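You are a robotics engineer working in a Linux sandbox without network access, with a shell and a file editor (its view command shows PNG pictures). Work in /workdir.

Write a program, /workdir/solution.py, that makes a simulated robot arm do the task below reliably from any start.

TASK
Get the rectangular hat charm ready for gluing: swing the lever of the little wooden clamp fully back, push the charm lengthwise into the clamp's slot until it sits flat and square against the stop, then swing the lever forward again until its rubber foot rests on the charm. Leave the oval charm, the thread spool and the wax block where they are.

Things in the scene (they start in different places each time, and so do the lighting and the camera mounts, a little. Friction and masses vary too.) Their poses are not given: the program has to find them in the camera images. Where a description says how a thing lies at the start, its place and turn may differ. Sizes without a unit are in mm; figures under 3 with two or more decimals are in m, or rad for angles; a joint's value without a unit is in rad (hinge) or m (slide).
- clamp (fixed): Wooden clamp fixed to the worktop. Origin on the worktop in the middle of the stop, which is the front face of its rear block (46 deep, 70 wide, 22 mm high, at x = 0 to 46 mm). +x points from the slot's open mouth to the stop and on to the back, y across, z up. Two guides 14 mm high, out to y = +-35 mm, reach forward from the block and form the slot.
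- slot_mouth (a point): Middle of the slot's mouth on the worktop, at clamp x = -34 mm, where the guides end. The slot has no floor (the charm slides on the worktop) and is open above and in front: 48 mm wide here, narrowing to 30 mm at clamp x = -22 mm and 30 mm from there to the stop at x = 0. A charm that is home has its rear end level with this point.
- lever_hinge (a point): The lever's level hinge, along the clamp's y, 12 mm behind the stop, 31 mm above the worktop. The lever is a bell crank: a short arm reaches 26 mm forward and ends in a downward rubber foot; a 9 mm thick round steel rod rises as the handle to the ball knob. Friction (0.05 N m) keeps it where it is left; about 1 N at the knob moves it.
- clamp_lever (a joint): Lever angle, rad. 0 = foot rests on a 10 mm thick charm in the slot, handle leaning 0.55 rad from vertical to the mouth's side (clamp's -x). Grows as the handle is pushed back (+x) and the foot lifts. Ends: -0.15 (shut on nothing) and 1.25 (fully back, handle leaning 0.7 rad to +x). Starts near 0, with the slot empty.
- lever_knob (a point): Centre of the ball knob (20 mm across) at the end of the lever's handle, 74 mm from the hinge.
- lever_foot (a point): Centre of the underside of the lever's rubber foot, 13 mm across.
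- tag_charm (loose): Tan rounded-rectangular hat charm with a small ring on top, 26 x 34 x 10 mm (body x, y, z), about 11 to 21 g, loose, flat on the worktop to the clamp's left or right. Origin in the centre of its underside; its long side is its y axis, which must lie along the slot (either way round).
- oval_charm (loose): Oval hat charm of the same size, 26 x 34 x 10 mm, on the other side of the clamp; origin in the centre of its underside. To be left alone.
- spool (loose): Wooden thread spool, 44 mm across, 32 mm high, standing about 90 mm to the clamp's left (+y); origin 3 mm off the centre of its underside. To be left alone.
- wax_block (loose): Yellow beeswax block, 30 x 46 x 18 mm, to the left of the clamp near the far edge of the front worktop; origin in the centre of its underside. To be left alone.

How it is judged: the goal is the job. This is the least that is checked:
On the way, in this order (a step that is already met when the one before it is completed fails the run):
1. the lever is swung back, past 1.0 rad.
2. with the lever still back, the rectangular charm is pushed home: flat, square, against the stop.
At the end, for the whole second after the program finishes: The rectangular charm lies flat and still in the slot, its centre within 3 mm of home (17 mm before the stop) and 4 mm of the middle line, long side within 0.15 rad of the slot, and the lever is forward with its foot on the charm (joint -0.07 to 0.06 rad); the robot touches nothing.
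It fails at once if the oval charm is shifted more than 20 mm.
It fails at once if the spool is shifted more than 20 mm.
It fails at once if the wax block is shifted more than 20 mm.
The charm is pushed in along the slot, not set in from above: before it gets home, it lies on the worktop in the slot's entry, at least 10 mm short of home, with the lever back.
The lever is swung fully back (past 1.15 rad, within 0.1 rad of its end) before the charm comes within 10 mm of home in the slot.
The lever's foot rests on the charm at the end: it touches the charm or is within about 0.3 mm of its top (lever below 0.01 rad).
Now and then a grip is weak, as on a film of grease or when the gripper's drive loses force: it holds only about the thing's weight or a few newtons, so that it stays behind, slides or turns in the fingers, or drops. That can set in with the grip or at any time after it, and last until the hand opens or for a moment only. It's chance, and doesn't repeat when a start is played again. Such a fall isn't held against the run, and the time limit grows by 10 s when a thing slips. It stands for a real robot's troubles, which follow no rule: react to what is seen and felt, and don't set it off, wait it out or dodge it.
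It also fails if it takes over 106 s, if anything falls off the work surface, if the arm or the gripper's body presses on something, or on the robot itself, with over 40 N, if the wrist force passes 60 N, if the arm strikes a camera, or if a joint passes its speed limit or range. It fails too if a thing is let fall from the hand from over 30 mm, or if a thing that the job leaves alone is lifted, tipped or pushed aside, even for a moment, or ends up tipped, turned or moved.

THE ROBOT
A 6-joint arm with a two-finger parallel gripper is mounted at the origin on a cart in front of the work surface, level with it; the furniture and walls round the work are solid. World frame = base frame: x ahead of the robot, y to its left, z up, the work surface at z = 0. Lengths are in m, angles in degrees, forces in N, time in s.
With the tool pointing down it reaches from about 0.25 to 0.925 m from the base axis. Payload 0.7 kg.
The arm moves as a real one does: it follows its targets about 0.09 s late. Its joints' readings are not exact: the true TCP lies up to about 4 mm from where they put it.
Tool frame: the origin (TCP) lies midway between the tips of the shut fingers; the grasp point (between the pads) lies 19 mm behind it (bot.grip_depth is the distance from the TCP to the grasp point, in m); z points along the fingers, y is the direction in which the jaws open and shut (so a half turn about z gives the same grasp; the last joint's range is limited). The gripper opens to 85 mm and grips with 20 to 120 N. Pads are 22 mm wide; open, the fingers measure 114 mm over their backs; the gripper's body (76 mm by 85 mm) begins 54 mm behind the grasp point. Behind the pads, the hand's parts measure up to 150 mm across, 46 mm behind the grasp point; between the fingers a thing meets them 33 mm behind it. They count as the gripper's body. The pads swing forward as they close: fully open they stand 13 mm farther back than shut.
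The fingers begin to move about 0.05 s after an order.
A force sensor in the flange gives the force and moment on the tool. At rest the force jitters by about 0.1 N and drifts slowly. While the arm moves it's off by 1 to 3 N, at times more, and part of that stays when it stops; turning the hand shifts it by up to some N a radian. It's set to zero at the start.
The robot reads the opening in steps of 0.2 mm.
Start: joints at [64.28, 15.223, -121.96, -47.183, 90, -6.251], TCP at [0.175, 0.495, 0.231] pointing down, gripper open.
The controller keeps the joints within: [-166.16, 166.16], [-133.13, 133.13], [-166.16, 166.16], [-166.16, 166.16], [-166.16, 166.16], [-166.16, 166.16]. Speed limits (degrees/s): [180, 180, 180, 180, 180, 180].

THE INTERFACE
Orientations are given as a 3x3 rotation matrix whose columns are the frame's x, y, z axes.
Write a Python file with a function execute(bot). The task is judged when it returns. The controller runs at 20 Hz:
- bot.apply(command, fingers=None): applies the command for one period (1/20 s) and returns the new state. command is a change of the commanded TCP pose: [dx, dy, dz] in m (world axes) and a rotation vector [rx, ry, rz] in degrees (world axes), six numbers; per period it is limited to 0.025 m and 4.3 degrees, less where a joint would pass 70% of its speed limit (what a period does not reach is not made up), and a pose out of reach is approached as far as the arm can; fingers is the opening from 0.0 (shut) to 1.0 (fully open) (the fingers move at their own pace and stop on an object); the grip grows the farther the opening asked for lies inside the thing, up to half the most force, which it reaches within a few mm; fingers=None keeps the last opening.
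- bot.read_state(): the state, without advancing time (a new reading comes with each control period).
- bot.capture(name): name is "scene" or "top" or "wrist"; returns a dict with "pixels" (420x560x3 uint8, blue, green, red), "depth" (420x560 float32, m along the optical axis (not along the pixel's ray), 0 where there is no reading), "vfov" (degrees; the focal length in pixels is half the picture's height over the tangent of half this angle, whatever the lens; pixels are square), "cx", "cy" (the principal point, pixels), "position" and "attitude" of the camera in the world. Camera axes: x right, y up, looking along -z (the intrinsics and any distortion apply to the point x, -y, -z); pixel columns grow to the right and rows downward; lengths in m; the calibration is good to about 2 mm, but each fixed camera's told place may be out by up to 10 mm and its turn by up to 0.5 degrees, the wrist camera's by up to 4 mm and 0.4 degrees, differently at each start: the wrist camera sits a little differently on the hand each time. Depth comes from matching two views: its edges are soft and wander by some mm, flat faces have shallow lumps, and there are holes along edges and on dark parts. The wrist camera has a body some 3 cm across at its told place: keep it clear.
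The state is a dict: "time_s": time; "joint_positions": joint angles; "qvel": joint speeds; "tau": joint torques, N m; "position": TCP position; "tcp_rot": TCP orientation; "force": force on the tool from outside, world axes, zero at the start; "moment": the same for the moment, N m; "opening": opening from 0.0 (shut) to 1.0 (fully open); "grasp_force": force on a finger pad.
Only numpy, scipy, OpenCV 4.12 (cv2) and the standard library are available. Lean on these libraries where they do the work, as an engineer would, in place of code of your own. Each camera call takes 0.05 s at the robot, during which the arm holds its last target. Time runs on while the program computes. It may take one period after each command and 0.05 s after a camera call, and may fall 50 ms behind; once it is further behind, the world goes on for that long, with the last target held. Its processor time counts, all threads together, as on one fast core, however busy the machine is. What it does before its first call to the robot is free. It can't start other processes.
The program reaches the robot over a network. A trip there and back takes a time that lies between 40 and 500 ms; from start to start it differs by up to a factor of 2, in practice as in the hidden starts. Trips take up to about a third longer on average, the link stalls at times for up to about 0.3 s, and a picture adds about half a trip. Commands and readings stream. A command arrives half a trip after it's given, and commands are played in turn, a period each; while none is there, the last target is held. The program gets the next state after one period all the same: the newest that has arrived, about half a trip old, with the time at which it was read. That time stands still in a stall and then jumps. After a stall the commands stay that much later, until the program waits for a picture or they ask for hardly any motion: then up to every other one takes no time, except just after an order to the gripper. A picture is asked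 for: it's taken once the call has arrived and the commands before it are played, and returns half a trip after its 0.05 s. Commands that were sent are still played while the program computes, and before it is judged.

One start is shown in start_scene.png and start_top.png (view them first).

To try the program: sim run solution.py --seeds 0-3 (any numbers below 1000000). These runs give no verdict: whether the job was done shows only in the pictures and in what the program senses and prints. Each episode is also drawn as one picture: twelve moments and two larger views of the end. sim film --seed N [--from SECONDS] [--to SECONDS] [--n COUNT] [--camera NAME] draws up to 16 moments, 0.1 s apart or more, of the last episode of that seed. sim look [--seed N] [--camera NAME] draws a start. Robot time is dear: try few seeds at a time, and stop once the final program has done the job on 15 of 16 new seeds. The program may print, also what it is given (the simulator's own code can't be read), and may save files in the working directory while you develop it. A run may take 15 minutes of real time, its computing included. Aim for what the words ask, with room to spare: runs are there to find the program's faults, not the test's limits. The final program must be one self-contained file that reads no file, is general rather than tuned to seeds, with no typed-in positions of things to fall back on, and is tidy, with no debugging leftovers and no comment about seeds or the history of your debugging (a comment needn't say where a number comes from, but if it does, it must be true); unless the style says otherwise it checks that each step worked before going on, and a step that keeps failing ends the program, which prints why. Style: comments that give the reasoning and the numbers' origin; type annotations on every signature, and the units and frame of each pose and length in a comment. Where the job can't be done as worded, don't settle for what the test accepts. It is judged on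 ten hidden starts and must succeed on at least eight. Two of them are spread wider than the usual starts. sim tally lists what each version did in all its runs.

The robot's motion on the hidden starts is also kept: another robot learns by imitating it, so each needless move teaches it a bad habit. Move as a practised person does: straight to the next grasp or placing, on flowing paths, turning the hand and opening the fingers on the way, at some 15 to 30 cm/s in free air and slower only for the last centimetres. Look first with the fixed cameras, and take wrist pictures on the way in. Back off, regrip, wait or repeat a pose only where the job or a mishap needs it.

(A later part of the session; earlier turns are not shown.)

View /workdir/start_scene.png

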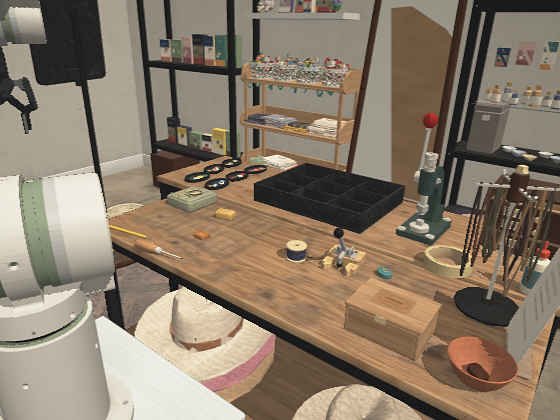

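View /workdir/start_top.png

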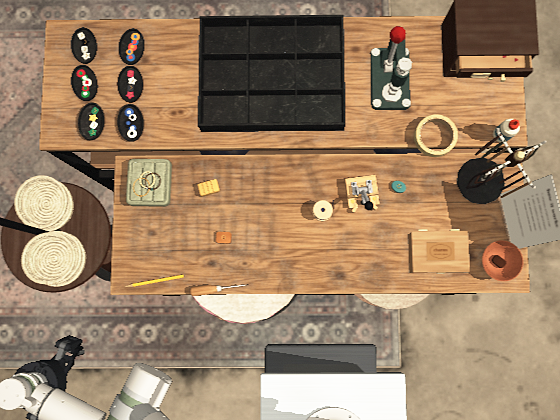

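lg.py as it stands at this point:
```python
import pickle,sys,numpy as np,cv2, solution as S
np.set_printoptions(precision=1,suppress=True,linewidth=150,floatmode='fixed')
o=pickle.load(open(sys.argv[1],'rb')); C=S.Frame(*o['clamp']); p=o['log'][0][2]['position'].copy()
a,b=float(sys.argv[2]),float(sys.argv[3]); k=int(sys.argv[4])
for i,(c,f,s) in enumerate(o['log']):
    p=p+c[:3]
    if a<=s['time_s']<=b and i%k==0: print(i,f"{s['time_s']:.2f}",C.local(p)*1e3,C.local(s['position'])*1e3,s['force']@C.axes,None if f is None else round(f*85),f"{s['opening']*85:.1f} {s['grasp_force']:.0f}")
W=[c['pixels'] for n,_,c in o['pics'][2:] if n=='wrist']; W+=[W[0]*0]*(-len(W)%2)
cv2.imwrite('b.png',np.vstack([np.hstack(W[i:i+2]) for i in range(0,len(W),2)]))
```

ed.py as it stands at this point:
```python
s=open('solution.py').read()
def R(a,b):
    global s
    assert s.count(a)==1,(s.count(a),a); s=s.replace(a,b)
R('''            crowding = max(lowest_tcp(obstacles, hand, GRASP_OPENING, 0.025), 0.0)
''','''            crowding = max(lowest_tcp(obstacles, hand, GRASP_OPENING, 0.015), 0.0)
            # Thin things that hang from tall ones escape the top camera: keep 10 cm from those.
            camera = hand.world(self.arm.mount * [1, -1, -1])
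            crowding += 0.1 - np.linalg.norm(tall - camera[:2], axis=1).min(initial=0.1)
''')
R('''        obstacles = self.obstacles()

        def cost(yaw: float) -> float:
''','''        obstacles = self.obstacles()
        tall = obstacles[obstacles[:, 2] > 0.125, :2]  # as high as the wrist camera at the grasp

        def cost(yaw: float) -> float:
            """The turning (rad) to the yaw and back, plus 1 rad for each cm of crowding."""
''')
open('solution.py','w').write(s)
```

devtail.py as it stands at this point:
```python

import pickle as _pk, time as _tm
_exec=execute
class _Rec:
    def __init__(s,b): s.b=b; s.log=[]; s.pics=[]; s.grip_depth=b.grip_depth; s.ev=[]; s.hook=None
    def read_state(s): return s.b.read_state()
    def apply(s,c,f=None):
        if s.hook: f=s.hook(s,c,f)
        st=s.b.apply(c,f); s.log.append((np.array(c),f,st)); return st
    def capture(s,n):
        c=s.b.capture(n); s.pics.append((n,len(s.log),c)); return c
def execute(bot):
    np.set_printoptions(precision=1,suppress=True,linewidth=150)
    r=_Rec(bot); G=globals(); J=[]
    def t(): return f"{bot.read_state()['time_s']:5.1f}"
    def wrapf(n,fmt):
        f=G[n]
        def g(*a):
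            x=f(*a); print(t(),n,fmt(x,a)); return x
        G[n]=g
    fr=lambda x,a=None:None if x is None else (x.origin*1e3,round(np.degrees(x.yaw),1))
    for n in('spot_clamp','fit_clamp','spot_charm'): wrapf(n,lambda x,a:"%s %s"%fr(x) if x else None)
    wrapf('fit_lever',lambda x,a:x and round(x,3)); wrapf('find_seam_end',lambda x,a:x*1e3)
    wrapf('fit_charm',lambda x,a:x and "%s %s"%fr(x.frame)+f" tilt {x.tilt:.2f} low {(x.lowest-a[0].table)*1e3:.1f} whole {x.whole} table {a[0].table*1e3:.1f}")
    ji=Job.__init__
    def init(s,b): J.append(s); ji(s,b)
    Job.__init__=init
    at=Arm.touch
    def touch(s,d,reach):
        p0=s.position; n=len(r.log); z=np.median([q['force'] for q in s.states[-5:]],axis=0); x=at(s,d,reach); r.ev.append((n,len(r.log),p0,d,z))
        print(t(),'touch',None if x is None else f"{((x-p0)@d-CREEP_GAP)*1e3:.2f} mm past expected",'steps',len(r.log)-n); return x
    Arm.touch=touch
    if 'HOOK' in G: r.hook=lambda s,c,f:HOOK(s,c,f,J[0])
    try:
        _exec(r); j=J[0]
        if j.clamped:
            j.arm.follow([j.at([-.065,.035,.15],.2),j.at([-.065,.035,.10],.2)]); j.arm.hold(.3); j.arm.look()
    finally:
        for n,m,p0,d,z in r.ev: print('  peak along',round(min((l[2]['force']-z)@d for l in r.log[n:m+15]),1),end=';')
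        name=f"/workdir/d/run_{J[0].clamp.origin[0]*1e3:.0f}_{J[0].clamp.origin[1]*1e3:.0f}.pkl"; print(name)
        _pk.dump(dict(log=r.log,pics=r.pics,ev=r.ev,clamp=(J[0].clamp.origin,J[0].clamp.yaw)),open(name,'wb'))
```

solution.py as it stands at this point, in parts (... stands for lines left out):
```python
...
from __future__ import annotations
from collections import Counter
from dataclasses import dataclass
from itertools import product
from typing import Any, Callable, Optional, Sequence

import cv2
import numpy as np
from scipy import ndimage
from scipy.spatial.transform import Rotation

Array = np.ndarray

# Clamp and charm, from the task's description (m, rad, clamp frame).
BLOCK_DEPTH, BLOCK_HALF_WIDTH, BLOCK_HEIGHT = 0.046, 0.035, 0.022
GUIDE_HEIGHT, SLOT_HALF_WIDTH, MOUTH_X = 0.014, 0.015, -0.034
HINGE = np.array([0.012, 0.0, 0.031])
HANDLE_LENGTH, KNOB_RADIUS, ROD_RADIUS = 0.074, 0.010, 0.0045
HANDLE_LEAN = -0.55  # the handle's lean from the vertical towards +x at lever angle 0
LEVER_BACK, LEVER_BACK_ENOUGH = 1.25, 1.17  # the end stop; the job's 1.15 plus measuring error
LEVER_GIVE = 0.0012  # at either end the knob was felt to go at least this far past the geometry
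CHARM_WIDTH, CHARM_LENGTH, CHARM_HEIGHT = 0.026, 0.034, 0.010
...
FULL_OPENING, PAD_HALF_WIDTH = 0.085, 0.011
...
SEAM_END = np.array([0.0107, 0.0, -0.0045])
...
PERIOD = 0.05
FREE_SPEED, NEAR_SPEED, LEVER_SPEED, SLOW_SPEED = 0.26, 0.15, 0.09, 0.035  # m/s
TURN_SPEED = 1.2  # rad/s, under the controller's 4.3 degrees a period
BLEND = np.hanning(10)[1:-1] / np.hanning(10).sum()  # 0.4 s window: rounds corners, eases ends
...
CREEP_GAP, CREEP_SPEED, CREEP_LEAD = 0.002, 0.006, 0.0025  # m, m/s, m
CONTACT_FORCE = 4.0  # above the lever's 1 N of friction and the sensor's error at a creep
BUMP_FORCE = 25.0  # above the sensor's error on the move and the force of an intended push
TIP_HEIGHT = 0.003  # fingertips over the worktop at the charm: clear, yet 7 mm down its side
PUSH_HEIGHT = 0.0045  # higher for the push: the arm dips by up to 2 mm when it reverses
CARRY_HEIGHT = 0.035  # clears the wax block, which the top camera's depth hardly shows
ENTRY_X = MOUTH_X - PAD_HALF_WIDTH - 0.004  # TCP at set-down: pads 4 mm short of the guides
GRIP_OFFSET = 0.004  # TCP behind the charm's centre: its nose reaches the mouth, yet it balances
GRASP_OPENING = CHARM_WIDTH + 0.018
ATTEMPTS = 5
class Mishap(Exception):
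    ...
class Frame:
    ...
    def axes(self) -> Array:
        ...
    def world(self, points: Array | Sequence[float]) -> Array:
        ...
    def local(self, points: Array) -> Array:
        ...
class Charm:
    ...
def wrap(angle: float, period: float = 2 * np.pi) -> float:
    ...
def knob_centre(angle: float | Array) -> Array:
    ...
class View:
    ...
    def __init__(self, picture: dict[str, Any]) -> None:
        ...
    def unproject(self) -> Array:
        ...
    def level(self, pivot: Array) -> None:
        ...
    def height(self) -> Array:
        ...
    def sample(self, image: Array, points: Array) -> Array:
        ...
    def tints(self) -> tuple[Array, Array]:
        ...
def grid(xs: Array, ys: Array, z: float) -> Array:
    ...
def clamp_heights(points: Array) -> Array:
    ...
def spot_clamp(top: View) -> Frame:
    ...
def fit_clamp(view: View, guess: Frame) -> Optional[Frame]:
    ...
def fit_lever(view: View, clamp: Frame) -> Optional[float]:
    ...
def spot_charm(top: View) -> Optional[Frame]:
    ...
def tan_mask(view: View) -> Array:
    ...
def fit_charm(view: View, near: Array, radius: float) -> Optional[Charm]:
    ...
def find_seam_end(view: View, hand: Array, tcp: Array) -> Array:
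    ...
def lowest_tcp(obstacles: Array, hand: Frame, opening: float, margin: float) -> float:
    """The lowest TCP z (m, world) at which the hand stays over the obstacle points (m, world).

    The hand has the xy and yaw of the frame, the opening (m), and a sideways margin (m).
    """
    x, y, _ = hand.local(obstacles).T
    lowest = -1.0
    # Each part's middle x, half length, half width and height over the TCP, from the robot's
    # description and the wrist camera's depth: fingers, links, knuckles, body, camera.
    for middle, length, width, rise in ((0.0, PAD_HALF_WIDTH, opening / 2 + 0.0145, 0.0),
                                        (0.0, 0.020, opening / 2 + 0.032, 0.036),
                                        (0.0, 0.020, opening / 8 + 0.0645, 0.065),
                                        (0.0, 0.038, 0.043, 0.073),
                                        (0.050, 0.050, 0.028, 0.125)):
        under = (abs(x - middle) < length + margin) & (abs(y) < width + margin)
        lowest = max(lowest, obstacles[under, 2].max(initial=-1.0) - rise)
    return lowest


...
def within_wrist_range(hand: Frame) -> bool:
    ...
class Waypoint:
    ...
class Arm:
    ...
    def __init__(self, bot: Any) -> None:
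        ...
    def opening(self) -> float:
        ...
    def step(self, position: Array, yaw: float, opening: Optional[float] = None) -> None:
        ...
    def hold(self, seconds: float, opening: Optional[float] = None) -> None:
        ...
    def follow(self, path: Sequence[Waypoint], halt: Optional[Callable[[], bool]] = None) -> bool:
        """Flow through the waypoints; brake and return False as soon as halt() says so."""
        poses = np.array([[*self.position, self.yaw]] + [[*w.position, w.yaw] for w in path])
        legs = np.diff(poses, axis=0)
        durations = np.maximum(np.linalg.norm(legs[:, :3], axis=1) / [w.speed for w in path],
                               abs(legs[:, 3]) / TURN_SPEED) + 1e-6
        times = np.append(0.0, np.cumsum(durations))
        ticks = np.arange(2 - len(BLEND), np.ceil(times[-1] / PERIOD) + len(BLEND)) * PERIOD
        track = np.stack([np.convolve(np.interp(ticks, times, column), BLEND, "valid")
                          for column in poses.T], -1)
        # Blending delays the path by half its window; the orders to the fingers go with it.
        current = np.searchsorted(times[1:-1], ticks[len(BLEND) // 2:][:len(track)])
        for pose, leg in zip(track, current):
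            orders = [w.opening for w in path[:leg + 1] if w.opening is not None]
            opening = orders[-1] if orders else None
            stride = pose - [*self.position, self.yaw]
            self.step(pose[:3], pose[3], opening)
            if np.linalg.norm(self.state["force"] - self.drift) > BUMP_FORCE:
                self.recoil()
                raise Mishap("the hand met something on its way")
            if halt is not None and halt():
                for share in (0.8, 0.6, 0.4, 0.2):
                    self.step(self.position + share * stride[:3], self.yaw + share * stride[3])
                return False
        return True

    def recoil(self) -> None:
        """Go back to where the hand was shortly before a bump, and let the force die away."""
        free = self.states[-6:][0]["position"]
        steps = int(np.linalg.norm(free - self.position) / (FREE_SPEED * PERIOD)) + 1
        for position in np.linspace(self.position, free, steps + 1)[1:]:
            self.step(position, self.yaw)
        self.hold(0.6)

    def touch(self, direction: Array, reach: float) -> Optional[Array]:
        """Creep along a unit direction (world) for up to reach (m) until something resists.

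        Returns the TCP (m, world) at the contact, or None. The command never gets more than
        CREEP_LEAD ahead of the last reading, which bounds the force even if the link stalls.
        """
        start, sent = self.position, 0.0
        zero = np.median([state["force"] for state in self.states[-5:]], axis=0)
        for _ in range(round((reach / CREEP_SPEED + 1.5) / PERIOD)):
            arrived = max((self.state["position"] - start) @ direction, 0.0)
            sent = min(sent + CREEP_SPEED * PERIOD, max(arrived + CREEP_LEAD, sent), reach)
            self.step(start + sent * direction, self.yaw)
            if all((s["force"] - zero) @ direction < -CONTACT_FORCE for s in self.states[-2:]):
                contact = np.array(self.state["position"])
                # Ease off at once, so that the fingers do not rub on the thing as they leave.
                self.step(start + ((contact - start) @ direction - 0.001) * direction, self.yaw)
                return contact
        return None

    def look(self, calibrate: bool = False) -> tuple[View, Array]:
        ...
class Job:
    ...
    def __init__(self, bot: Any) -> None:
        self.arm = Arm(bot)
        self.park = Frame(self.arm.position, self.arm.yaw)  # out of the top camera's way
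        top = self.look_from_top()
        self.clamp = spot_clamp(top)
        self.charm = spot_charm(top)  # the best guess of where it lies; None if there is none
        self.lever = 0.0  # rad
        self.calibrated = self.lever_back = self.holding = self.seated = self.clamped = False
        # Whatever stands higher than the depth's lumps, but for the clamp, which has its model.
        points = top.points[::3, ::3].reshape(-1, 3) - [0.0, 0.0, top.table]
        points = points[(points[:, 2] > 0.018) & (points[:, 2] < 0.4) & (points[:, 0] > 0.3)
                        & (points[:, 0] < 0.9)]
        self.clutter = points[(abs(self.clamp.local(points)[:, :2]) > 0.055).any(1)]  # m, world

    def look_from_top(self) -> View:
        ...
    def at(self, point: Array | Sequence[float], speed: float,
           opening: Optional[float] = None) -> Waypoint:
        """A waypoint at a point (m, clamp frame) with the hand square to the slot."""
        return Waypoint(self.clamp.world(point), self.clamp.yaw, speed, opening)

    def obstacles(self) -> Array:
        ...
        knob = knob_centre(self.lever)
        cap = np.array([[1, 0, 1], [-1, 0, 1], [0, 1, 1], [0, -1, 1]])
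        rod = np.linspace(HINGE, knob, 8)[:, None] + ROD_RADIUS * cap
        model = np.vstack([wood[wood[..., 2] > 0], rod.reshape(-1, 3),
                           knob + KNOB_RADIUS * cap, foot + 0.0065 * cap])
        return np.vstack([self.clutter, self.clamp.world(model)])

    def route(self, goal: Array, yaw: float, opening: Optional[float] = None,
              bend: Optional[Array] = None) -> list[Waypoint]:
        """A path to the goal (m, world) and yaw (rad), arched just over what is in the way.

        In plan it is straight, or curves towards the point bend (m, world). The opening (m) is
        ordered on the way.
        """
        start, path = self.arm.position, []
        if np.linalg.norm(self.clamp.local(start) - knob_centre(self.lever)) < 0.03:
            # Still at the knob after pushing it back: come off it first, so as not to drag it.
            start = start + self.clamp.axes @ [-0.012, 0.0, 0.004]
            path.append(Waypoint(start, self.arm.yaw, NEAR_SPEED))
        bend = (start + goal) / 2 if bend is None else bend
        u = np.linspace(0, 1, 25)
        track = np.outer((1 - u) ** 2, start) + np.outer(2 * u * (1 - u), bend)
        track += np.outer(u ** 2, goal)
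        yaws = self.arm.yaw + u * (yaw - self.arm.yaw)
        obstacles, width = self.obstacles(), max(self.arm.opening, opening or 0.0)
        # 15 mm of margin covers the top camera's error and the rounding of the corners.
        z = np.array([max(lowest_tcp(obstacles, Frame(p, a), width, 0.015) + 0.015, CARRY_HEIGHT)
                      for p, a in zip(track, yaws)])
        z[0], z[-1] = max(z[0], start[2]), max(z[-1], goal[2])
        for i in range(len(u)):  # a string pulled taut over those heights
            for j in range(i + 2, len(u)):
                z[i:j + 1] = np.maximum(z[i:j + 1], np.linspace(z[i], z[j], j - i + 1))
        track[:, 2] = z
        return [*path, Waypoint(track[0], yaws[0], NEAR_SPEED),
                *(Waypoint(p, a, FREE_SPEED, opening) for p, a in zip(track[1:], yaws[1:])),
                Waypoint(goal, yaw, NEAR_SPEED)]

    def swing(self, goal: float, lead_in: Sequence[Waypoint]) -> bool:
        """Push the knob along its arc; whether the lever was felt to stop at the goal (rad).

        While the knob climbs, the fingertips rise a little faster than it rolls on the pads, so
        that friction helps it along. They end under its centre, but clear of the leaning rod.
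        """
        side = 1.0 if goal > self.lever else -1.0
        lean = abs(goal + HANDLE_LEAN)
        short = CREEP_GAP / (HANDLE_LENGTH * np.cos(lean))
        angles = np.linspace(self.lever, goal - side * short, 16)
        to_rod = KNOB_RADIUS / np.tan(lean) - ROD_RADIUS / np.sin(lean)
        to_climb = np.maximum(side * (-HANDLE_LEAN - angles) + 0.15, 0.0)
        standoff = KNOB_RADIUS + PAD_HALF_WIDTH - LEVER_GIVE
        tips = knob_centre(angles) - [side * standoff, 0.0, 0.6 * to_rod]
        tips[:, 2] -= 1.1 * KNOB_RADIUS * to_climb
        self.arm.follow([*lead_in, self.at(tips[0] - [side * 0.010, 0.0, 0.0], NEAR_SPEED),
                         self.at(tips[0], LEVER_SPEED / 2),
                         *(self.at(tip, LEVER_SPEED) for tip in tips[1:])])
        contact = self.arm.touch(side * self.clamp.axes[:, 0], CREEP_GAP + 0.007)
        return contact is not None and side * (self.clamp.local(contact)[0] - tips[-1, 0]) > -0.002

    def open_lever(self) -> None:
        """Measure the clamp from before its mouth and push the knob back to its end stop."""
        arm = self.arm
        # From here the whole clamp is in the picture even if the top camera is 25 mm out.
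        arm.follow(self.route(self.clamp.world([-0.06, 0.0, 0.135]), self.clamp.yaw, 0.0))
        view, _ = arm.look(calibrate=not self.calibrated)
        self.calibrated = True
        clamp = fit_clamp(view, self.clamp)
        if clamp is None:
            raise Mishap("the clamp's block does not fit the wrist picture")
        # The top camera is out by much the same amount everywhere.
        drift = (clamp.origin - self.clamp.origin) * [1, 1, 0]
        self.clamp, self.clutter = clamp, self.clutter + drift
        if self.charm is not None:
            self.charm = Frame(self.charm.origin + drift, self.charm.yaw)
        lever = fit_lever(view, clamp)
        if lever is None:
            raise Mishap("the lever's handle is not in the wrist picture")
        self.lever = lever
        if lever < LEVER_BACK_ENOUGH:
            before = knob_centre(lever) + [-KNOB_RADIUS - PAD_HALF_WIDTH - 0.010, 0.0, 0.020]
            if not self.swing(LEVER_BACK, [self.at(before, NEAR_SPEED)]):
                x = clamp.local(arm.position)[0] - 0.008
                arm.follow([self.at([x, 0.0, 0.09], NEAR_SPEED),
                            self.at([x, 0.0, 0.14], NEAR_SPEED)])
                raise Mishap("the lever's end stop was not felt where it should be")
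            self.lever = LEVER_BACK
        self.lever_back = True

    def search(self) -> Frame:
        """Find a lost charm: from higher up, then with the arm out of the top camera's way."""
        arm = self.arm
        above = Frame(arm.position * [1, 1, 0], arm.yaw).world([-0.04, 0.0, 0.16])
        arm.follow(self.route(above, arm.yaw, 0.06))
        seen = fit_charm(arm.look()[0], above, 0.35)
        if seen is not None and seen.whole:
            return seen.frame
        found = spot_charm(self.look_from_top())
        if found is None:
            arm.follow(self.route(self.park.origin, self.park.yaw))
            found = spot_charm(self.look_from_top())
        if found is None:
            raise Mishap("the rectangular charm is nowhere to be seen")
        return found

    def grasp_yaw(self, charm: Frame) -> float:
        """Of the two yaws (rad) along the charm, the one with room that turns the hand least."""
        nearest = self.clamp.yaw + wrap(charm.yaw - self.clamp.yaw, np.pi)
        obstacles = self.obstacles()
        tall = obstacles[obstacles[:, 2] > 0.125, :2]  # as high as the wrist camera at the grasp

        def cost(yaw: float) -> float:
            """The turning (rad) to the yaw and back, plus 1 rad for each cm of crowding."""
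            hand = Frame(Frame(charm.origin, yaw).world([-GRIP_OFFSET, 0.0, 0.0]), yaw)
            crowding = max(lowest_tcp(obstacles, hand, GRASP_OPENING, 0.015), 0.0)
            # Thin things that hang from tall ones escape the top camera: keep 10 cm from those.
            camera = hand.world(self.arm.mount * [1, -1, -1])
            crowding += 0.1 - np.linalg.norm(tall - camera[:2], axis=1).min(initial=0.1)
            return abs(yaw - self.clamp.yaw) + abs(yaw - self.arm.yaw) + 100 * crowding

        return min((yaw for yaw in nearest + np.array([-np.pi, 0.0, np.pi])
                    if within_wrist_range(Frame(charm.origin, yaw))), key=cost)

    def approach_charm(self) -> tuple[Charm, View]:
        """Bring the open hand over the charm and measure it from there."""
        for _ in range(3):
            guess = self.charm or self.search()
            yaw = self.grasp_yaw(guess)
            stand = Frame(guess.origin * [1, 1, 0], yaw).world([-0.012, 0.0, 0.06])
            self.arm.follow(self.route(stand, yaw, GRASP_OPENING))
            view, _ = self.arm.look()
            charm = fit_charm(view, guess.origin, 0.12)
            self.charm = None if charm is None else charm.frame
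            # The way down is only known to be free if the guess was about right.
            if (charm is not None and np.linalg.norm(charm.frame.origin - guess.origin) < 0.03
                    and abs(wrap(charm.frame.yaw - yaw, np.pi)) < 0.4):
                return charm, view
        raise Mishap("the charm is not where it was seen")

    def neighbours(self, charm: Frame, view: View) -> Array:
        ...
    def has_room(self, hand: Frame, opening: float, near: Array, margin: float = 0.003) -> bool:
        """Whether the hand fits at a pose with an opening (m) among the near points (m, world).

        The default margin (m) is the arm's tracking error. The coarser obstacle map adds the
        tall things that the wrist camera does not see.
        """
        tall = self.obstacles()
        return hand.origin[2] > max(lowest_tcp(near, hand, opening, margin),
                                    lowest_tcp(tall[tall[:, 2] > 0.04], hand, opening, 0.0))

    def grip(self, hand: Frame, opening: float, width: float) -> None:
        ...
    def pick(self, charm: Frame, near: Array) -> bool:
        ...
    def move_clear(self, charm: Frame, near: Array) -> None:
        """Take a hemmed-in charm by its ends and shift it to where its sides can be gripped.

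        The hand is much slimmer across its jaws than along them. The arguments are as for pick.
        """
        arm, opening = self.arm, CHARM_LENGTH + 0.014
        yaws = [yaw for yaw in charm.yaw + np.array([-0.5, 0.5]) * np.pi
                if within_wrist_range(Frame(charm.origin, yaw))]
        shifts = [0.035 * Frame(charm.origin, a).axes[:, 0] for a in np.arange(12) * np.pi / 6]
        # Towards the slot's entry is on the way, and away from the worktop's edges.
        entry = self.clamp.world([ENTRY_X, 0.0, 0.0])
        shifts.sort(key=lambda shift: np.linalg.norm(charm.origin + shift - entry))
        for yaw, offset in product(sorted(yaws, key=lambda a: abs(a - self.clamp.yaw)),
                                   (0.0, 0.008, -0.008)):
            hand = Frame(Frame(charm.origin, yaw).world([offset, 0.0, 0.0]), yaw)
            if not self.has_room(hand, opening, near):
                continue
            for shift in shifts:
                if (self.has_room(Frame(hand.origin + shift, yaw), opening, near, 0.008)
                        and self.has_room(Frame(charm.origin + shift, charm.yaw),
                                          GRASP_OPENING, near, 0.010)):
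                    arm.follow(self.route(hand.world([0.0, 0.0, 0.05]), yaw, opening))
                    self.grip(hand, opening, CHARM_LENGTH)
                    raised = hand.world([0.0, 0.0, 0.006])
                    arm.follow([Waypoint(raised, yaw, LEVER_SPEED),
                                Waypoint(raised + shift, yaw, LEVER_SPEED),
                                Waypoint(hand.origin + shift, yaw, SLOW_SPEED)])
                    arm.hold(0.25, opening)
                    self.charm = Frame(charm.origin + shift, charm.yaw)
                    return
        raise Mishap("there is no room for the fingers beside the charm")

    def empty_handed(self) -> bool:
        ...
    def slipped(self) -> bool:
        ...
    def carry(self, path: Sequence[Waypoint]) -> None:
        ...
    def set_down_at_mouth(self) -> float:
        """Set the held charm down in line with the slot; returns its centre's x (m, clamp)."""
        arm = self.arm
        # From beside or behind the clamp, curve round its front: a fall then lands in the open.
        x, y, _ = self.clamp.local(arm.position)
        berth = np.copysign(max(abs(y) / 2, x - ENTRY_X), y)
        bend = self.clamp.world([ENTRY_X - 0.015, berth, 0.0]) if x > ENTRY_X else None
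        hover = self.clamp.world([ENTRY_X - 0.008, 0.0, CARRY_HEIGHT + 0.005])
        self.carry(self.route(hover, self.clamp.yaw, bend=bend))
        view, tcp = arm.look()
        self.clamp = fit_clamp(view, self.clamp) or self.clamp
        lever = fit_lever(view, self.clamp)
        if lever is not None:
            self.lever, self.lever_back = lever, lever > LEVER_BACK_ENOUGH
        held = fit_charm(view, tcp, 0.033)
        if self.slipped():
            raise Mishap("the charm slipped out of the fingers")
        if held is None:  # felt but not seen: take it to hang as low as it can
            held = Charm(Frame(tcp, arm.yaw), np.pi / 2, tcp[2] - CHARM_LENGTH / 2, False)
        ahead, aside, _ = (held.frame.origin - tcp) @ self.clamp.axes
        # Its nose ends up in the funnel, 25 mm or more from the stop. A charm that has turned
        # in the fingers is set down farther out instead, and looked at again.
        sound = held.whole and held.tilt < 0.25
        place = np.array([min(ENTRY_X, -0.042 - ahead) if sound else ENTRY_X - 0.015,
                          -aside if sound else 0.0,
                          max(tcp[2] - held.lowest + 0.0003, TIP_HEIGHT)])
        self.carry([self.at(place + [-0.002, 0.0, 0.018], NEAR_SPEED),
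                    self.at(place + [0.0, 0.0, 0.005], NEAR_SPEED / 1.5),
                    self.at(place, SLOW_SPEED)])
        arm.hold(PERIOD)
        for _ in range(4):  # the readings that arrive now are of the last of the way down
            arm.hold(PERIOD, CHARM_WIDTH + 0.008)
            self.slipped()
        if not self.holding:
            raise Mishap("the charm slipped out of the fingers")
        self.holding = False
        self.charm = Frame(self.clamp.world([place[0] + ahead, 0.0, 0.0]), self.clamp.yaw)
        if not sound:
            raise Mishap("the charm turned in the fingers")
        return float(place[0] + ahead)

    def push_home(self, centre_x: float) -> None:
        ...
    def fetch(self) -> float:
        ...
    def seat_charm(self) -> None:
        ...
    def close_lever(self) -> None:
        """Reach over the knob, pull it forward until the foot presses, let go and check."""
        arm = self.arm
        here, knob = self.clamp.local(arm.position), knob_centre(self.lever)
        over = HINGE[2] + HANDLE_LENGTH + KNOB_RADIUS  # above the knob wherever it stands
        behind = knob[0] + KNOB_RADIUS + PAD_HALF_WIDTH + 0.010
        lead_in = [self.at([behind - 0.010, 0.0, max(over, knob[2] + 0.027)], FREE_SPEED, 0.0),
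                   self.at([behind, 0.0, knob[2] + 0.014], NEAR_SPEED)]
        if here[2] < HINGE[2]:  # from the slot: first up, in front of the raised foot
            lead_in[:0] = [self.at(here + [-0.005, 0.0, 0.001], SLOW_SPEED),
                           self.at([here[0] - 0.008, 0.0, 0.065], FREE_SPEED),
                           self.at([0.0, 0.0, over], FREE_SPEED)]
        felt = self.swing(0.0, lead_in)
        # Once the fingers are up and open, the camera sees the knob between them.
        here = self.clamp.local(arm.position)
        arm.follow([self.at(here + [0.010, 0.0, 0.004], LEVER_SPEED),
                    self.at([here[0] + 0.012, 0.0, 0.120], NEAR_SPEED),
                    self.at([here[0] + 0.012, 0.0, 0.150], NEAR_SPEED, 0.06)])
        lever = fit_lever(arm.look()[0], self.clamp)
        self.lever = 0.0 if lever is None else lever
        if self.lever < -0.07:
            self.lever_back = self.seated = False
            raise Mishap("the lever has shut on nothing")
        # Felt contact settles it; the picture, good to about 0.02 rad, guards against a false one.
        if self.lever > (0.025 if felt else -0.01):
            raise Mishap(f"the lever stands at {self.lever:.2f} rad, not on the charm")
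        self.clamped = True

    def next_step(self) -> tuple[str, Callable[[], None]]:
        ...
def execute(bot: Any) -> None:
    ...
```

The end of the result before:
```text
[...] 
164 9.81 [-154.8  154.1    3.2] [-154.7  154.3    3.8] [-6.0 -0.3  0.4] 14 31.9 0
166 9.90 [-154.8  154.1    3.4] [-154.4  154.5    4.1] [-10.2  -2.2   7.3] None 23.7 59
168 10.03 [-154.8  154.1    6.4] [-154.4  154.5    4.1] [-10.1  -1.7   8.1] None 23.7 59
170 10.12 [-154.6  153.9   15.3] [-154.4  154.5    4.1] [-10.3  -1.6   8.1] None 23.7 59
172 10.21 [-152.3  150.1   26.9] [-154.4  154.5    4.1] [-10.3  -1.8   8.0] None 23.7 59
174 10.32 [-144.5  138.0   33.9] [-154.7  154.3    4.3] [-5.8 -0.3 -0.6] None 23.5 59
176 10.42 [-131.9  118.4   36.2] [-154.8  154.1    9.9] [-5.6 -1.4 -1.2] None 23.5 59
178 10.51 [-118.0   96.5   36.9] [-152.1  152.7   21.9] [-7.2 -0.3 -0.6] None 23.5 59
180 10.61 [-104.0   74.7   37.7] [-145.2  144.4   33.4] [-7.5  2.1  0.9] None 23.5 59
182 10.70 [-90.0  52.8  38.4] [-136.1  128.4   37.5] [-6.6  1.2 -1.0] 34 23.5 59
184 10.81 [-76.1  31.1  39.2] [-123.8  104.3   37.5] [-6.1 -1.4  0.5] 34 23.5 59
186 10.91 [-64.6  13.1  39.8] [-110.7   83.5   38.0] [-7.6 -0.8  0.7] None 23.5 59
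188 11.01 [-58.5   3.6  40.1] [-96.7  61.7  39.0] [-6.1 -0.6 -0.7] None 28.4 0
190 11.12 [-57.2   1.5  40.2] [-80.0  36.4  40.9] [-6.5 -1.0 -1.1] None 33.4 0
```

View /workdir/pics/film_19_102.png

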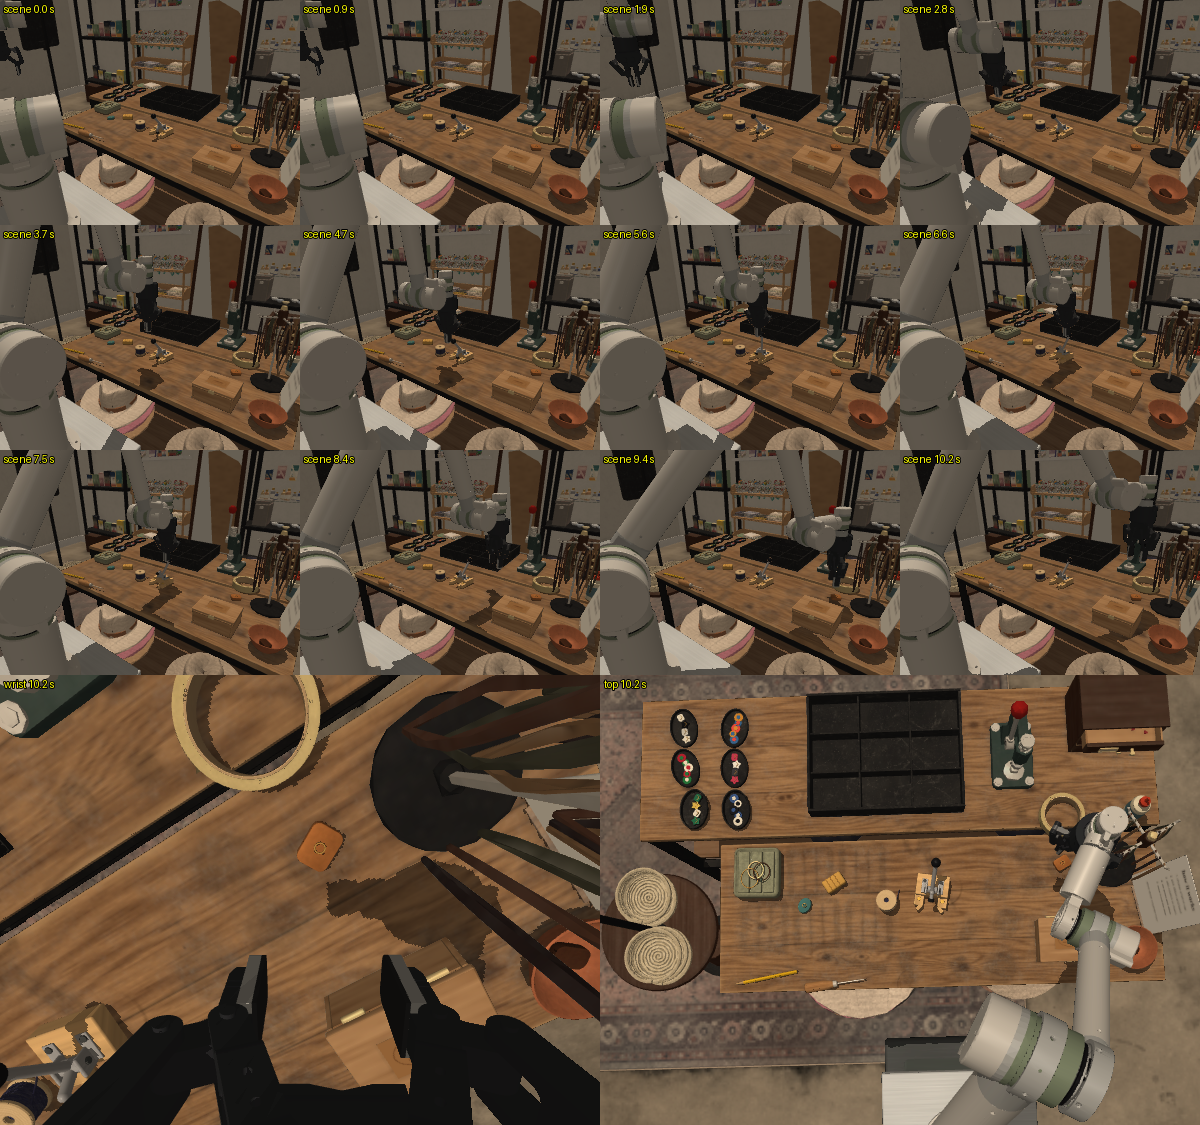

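```bash
cd /workdir; cat > t3.py <<'E'
import pickle,glob,numpy as np,cv2, solution as S
def draw(p):
    im=np.zeros((450,450,3),'u1'); p=p[np.isfinite(p[:,2])]; p=p[(p[:,2]>.04)&(abs(p[:,0]-.6)<.15)&(abs(p[:,1]+.3)<.15)]; p=p[np.argsort(p[:,2])]
    col=cv2.applyColorMap(np.clip(p[:,2]/.3*255,0,255).astype('u1')[:,None],cv2.COLORMAP_TURBO)[:,0]
    for q,c in zip(p,col): cv2.circle(im,(int(225-(q[1]+.3)*1500),int(225-(q[0]-.6)*1500)),1,c.tolist(),-1)
    cv2.circle(im,(int(225-(.062)*1500),int(225+.018*1500)),20,(255,255,255)); return im
R=[];r2=[]
for f in sorted(glob.glob('d/cap*')):
    o=pickle.load(open(f,'rb')); t=S.View(o['top']); t.level(t.position); s=S.View(o['scene']); s.level(s.position); print(s.table)
    R.append(draw(t.points.reshape(-1,3)-[0,0,t.table])); r2.append(draw(s.points.reshape(-1,3)-[0,0,s.table]))
o=pickle.load(open('d/run_515_46.pkl','rb')); w=S.View(o['pics'][3][2]); t=S.View(o['pics'][1][2]); t.level(t.position)
r3=[draw(w.points.reshape(-1,3)),draw(t.points.reshape(-1,3)-[0,0,t.table]),cv2.resize(pickle.load(open(f,'rb'))['scene']['pixels'][150:330,430:560],(450,450)),cv2.resize(o['pics'][1][2]['pixels'][100:230,410:540],(450,450))]
cv2.imwrite('a.png',np.vstack([np.hstack(R),np.hstack(r2),np.hstack(r3)]))
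E
python3 t3.py; python3 lg.py d/run_515_46.pkl 7.5 11 3 | cut -c1-120
```

View /workdir/a.png

```text
-0.004206257052630714
-0.005247371506248287
0.0017889510712482178
-0.0035358267928582284
123 7.58 [ 36.7 -35.9 112.0] [40.5  0.3 86.3] [-5.3  0.3  8.2] 44 0.0 4
126 7.73 [ 46.3 -72.9 107.3] [34.4 -0.4 91.4] [ 1.0  1.6 -2.3] 44 0.0 0
129 7.91 [  55.7 -109.6   98.3] [ 31.5 -10.4 108.9] [ 0.5  2.4 -0.7] 44 14.6 0
132 8.03 [  65.2 -146.2   88.9] [ 34.6 -33.2 112.2] [-0.5  0.6 -0.6] 44 31.9 0
135 8.21 [  74.6 -182.9   79.4] [ 45.8 -78.6 109.2] [2.2 1.9 0.2] 44 43.9 0
138 8.35 [  84.1 -219.5   70.0] [  54.5 -113.4  100.5] [-0.2  0.7  0.8] 44 43.9 0
141 8.51 [  91.9 -249.9   62.2] [  64.5 -151.9   90.4] [-1.3  1.1 -0.9] 44 43.9 0
144 8.64 [  94.5 -260.0   59.6] [  73.1 -184.4   82.2] [0.8 1.7 1.0] 44 43.9 0
147 9.35 [  94.7 -260.3   61.4] [  94.4 -260.4   60.6] [1.5 0.9 0.7] None 43.9 0
150 9.45 [  95.6 -260.6   80.8] [  94.4 -260.4   60.3] [ 1.3  0.8 -0.6] 48 43.9 0
153 9.63 [  97.4 -261.1  117.9] [  94.4 -260.4   60.1] [0.8 0.9 0.0] 48 43.9 0
156 9.79 [  99.4 -261.7  151.6] [  92.7 -259.8   63.8] [ 0.4  1.3 -2.0] 48 47.9 0
159 9.96 [ 101.7 -262.3  164.0] [  94.8 -260.5   97.2] [ 0.4 -0.4 -1.8] 48 47.9 0
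162 10.07 [ 104.2 -263.0  164.5] [  97.3 -261.3  128.2] [ 0.3  1.6 -2.6] 48 47.9 0
```

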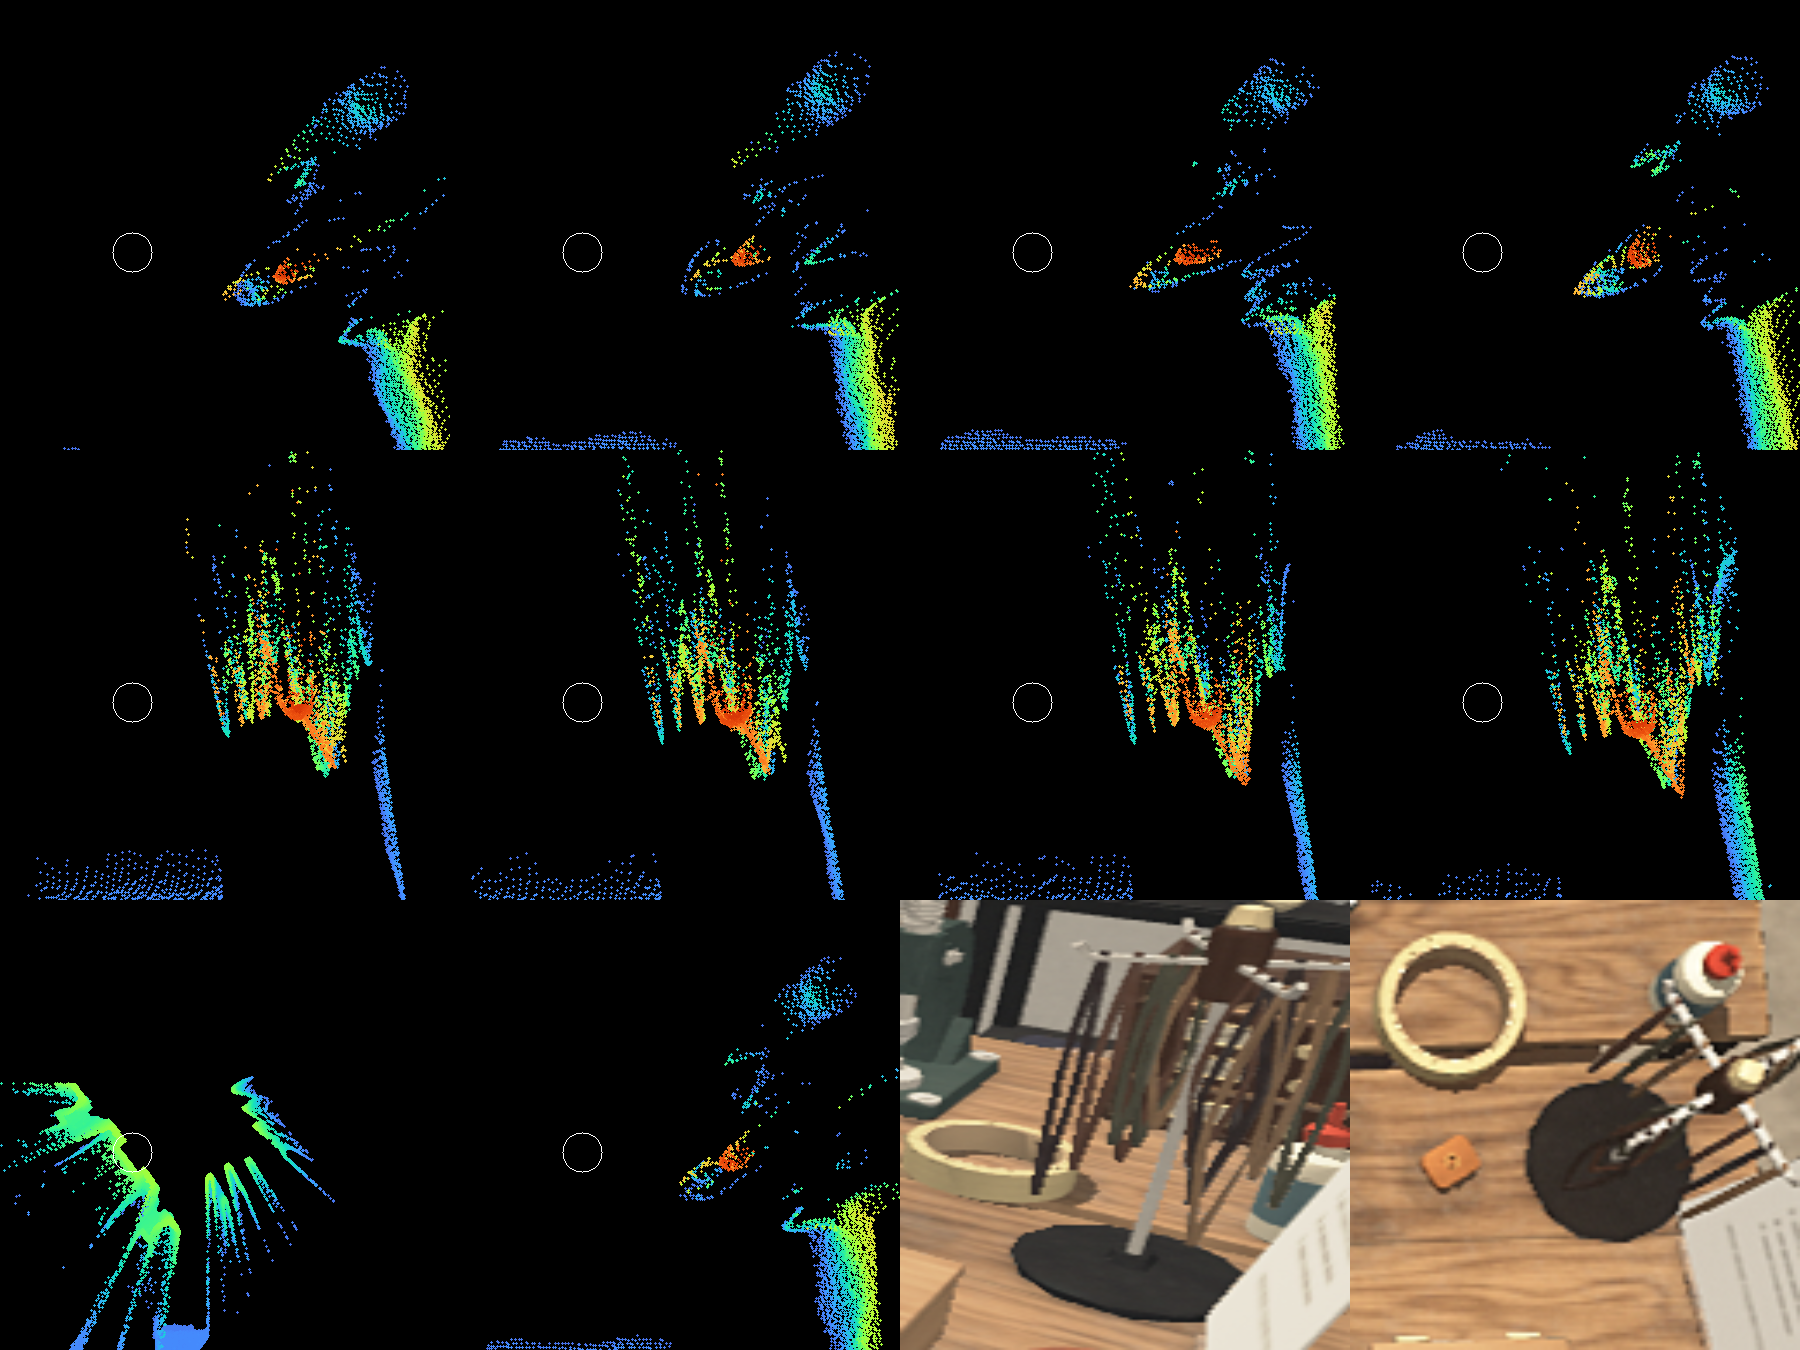

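```bash
cd /workdir; cat > ed.py <<'E'
s=open('solution.py').read()
def R(a,b):
    global s
    assert s.count(a)==1,(s.count(a),a); s=s.replace(a,b)
def between(a,b,new):
    global s
    i=s.index(a); j=s.index(b,i); s=s[:i]+new+s[j:]
between("    # Each part's middle x","    return lowest\n",'''    # Each part's middle x and y, half length, half width and height over the TCP, from the
    # robot's description and the wrist camera's depth.
    for mid_x, mid_y, length, width, rise in (
            (0.0, 0.0, PAD_HALF_WIDTH, opening / 2 + 0.0145, 0.0),  # fingers
            (0.0, 0.0, 0.020, opening / 2 + 0.032, 0.036),  # their links
            (0.0, 0.0, 0.020, opening / 8 + 0.0645, 0.065),  # knuckles
            (0.0, 0.0, 0.038, 0.032, 0.073),  # body, whose corners are round
            (0.050, 0.010, 0.050, 0.016, 0.125)):  # camera
        under = (abs(x - mid_x) < length + margin) & (abs(y - mid_y) < width + margin)
        lowest = max(lowest, obstacles[under, 2].max(initial=-1.0) - rise)
''')
R("for pose, leg in zip(track, current):","for tick, (pose, leg) in enumerate(zip(track, current)):")
R('''            stride = pose - [*self.position, self.yaw]
''','')
R('''                for share in (0.8, 0.6, 0.4, 0.2):
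                    self.step(self.position + share * stride[:3], self.yaw + share * stride[3])
''','''                for ahead in (0.8, 1.4, 1.8, 2.0):  # ever shorter steps along the same track
                    *position, yaw = (np.interp(tick + ahead, np.arange(len(track)), column)
                                      for column in track.T)
                    self.step(np.array(position), yaw)
''')
between("    def touch(","            if all((s",'''    def touch(self, direction: Array, reach: float, linger: float = 0.8) -> Optional[Array]:
        """Creep along a unit direction (world) for up to reach (m) until something resists.

        Returns the TCP (m, world) at the contact, or None if none is felt within linger (s) of
        the end. The command never gets more than CREEP_LEAD ahead of the last reading, which
        bounds the force even if the link stalls.
        """
        start, sent = self.position, 0.0
        zero = np.median([state["force"] for state in self.states[-5:]], axis=0)
        for _ in range(round((reach / CREEP_SPEED + 3.0) / PERIOD)):
            if sent >= reach:
                linger -= PERIOD
                if linger < 0:
                    break
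            arrived = max((self.state["position"] - start) @ direction, 0.0)
            sent = min(sent + CREEP_SPEED * PERIOD, max(arrived + CREEP_LEAD, sent), reach)
            self.step(start + sent * direction, self.yaw)
''')
R('''        self.clutter = points[(abs(self.clamp.local(points)[:, :2]) > 0.055).any(1)]  # m, world
''','''        points = points[(abs(self.clamp.local(points)[:, :2]) > 0.055).any(1)]
        # What reaches up to the wrist camera may overhang the hand: it is to be passed low and
        # at a distance, never hopped over like the clutter.
        peaks = KDTree(points[points[:, 2] > 0.125, :2])
        towering = peaks.query(points[:, :2])[0] < 0.06
        self.towers, self.clutter = points[towering], points[~towering]  # m, world
''')
R("from scipy.spatial.transform","from scipy.spatial import KDTree\nfrom scipy.spatial.transform")
R("        self.clamp, self.clutter = clamp, self.clutter + drift\n","        self.clamp, self.clutter, self.towers = clamp, self.clutter + drift, self.towers + drift\n")
R('''    def route(self''','''    def camera_room(self, hand: Frame) -> float:
        """The level distance (m, at most 0.1) from the wrist camera to anything about as high."""
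        camera = hand.world(self.arm.mount * [1, -1, -1])
        level = self.towers[self.towers[:, 2] > camera[2] - 0.04]
        return float(np.linalg.norm((level - camera)[:, :2], axis=1).min(initial=0.1))

    def route(self''')
between('''        obstacles = self.obstacles()
        tall = obstacles''','''        return min((yaw''','''
        def cost(yaw: float) -> float:
            """The turning (rad) there and back, less 1 rad a cm of room for the camera."""
            turning = abs(yaw - self.arm.yaw) + abs(yaw - self.clamp.yaw)
            return turning - 100 * self.camera_room(Frame(charm.origin, yaw))

''')
R('''        tall = self.obstacles()
        return hand''','''        tall = np.vstack([self.obstacles(), self.towers])
        return hand''')
R('''                    arm.follow(self.route(hand.world([0.0, 0.0, 0.05]), yaw, opening))
''','''                    # The hand makes its quarter turn over the free side.
                    arm.follow(self.route(hand.world([0.0, 0.0, 0.04]), yaw, opening,
                                          hand.origin + 2.5 * shift))
''')
R("raised = hand.world([0.0, 0.0, 0.006])","raised = hand.world([0.0, 0.0, 0.004])")
R("sorted(yaws, key=lambda a: abs(a - self.clamp.yaw))","sorted(yaws, key=lambda a: self.yaw_cost(charm.origin, a))")
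between("    def grasp_yaw(","    def approach_charm(",'''    def yaw_cost(self, position: Array, yaw: float) -> float:
        """The turning (rad) to grasp at a position (m, world) and return, less 1 rad for each cm
        of room that the camera has there."""
        turning = abs(yaw - self.arm.yaw) + abs(yaw - self.clamp.yaw)
        return turning - 100 * self.camera_room(Frame(position, yaw))

    def grasp_yaw(self, charm: Frame) -> float:
        """The better of the two yaws (rad) along the charm."""
        nearest = self.clamp.yaw + wrap(charm.yaw - self.clamp.yaw, np.pi)
        return min((yaw for yaw in nearest + np.array([-np.pi, 0.0, np.pi])
                    if within_wrist_range(Frame(charm.origin, yaw))),
                   key=lambda yaw: self.yaw_cost(charm.origin, yaw))

''')
R('''        above = Frame(arm.position * [1, 1, 0], arm.yaw).world([-0.04, 0.0, 0.16])
''','''        # A little towards the clamp, where there is headroom.
        inward = np.clip(self.clamp.origin - arm.position, -0.06, 0.06)
        above = Frame((arm.position + inward) * [1, 1, 0], arm.yaw).world([-0.04, 0.0, 0.16])
''')
between("        place = np.array([min(ENTRY_X","        for _ in range(4):",'''        place = np.array([min(ENTRY_X, -0.042 - ahead) if sound else ENTRY_X - 0.015,
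                          -aside if sound else 0.0, max(tcp[2] - held.lowest, TIP_HEIGHT)])
        # Should it drop or slide down just now, the news would come too late to stop the hand
        # landing on it. So the hand creeps from the charm's own height, and lets go 1.5 mm up.
        creep = CHARM_HEIGHT - TIP_HEIGHT
        self.carry([self.at(place + [-0.002, 0.0, 0.020], NEAR_SPEED),
                    self.at(place + [0.0, 0.0, creep + 0.0015], NEAR_SPEED / 2)])
        arm.touch(np.array([0.0, 0.0, -1.0]), creep, linger=0.0)
''')
# closing with the hand skewed when the camera would meet something behind the clamp
R('''           opening: Optional[float] = None) -> Waypoint:
        """A waypoint at a point (m, clamp frame) with the hand square to the slot."""
        return Waypoint(self.clamp.world(point), self.clamp.yaw, speed, opening)''','''           opening: Optional[float] = None, skew: float = 0.0) -> Waypoint:
        """A waypoint at a point (m, clamp frame), the hand turned by skew (rad) from the slot."""
        return Waypoint(self.clamp.world(point), self.clamp.yaw + skew, speed, opening)''')
R("lead_in: Sequence[Waypoint]) -> bool","lead_in: Sequence[Waypoint], skew: float = 0.0) -> bool")
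R('''clear of the leaning rod.
''','''clear of the leaning rod.
        The hand is turned by skew (rad) from the slot.
''')
between("        standoff = KNOB","        contact = self.arm.touch(side",'''        facing = side * np.array([np.cos(skew), np.sin(skew), 0.0])
        tips = knob_centre(angles) - (KNOB_RADIUS + PAD_HALF_WIDTH - LEVER_GIVE) * facing
        tips[:, 2] -= 0.6 * to_rod + 1.1 * KNOB_RADIUS * to_climb
        self.arm.follow([*lead_in, self.at(tips[0] - 0.010 * facing, NEAR_SPEED, skew=skew),
                         self.at(tips[0], LEVER_SPEED / 2, skew=skew),
                         *(self.at(tip, LEVER_SPEED, skew=skew) for tip in tips[1:])])
''')
between("        behind = knob[0] + KNOB_RADIUS","        if here[2] < HINGE",'''        reach = KNOB_RADIUS + PAD_HALF_WIDTH + 0.010
        # Behind a far clamp the camera may meet something tall; then the hand is turned aside.
        behind = {skew: knob + reach * np.array([np.cos(skew), np.sin(skew), 0.0])
                  for skew in (0.0, 0.3, -0.3, 0.6, -0.6)}
        skew = max(behind, key=lambda a: min(0.035, self.camera_room(
            Frame(self.clamp.world(behind[a] - [0.0, 0.0, 0.013]), self.clamp.yaw + a))))
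        lead_in = [self.at(behind[skew] + [-0.010, 0.0, 0.027], FREE_SPEED, 0.0, skew),
                   self.at(behind[skew] + [0.0, 0.0, 0.014], NEAR_SPEED, skew=skew)]
''')
R('''        over = HINGE[2] + HANDLE_LENGTH + KNOB_RADIUS  # above the knob wherever it stands
''','')
R("self.at([0.0, 0.0, over], FREE_SPEED)]","self.at([0.0, 0.0, knob[2] + 0.027], FREE_SPEED, skew=skew / 2)]")
R("self.swing(0.0, lead_in)","self.swing(0.0, lead_in, skew)")
R('''self.at(here + [0.010, 0.0, 0.004], LEVER_SPEED),
                    self.at([here[0] + 0.012, 0.0, 0.120], NEAR_SPEED),
                    self.at([here[0] + 0.012, 0.0, 0.150], NEAR_SPEED, 0.06)])''','''self.at(here + [0.010, 0.0, 0.004], LEVER_SPEED, skew=skew),
                    self.at(here + [0.012, 0.0, 0.028], NEAR_SPEED, skew=skew),
                    self.at(here + [0.012, 0.0, 0.058], NEAR_SPEED, 0.06, skew)])''')
open('solution.py','w').write(s)
E
python3 ed.py; sed -i "s/def touch(s,d,reach):/def touch(s,d,reach,**k):/; s/x=at(s,d,reach)/x=at(s,d,reach,**k)/" devtail.py
cat > t.py <<'E'
import pickle,glob,numpy as np,cv2,time, solution as S
np.set_printoptions(precision=1,suppress=True,linewidth=150)
for f in sorted(glob.glob('d/run_*')):
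    o=pickle.load(open(f,'rb')); P=[c for _,_,c in o['pics']]
    if '487' in f: continue
    class B:
        k=0
        def capture(s,n): s.k+=1; return P[s.k-1]
        def read_state(s): return o['log'][0][2]
    b=B(); J=S.Job(b); A=J.arm; v,_=A.look(True); c=S.fit_clamp(v,J.clamp); d=(c.origin-J.clamp.origin)*[1,1,0]; J.clutter+=d; J.towers+=d; J.clamp=c; J.lever=1.25; A.yaw=c.yaw
    T=J.towers; print(f,'towers in work area',((T[:,0]<.66)&(T[:,1]>-.25)).sum(),'yaw',round(np.degrees(J.grasp_yaw(J.charm))),'room %.3f'%J.camera_room(S.Frame(c.world([.09,0,.075]),c.yaw)),end=' ')
    y=J.grasp_yaw(J.charm)
    v,tcp=A.look(); ch=S.fit_charm(v,J.charm.origin,.12); A.position=tcp; H=v.attitude@A.mount_turn.T; A.yaw=np.arctan2(H[1,0],H[0,0])
    fr=S.Frame(np.append(ch.frame.origin[:2],v.table+.003),y+S.wrap(ch.frame.yaw-y,np.pi)); near=J.neighbours(fr,v)
    J.grip=lambda h,op,w:print('grip',fr.local(h.origin)*1e3,round(np.degrees(h.yaw)),op,w,ch.whole,end=' '); A.follow=lambda *a:0; A.hold=lambda *a:0
    if not J.pick(fr,near): J.move_clear(fr,near); print((J.charm.origin-fr.origin)*1e3,end=' ')
    print()
E
python3 t.py
```

```text
d/run_444_-97.pkl towers in work area 0 yaw 63 room 0.100 grip [-4.  0.  0.] 70 0.044 0.026 True 
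d/run_458_-84.pkl towers in work area 0 yaw 56 room 0.100 grip [-4.  0.  0.] 55 0.044 0.026 True 
d/run_481_-38.pkl towers in work area 0 yaw 6 room 0.100 grip [-4.  0.  0.] 2 0.044 0.026 True 
d/run_491_-5.pkl towers in work area 0 yaw -56 room 0.100 grip [-4. -0.  0.] -56 0.044 0.026 True 
d/run_502_34.pkl towers in work area 0 yaw -20 room 0.100 grip [-4. -0.  0.] -25 0.044 0.026 True 
d/run_513_141.pkl towers in work area 0 yaw -80 room 0.100 grip [-4. -0.  0.] -81 0.044 0.026 True 
d/run_515_-74.pkl towers in work area 0 yaw 50 room 0.090 grip [-4. -0.  0.] 46 0.044 0.026 True 
d/run_515_46.pkl towers in work area 0 yaw 125 room 0.100 grip [-4. -0.  0.] 120 0.044 0.026 True 
d/run_515_7.pkl towers in work area 0 yaw -7 room 0.100 grip [0. 0. 0.] -95 0.048 0.034 True [17.5 30.3  0. ] 
d/run_519_-120.pkl towers in work area 0 yaw 57 room 0.083 grip [-4. -0.  0.] 56 0.044 0.026 True 
d/run_574_58.pkl towers in work area 0 yaw 63 room 0.100 grip [-4. -0.  0.] 62 0.044 0.026 True 
d/run_614_148.pkl towers in work area 0 yaw -3 room 0.100 grip [-4.  0.  0.] -5 0.044 0.026 True
```

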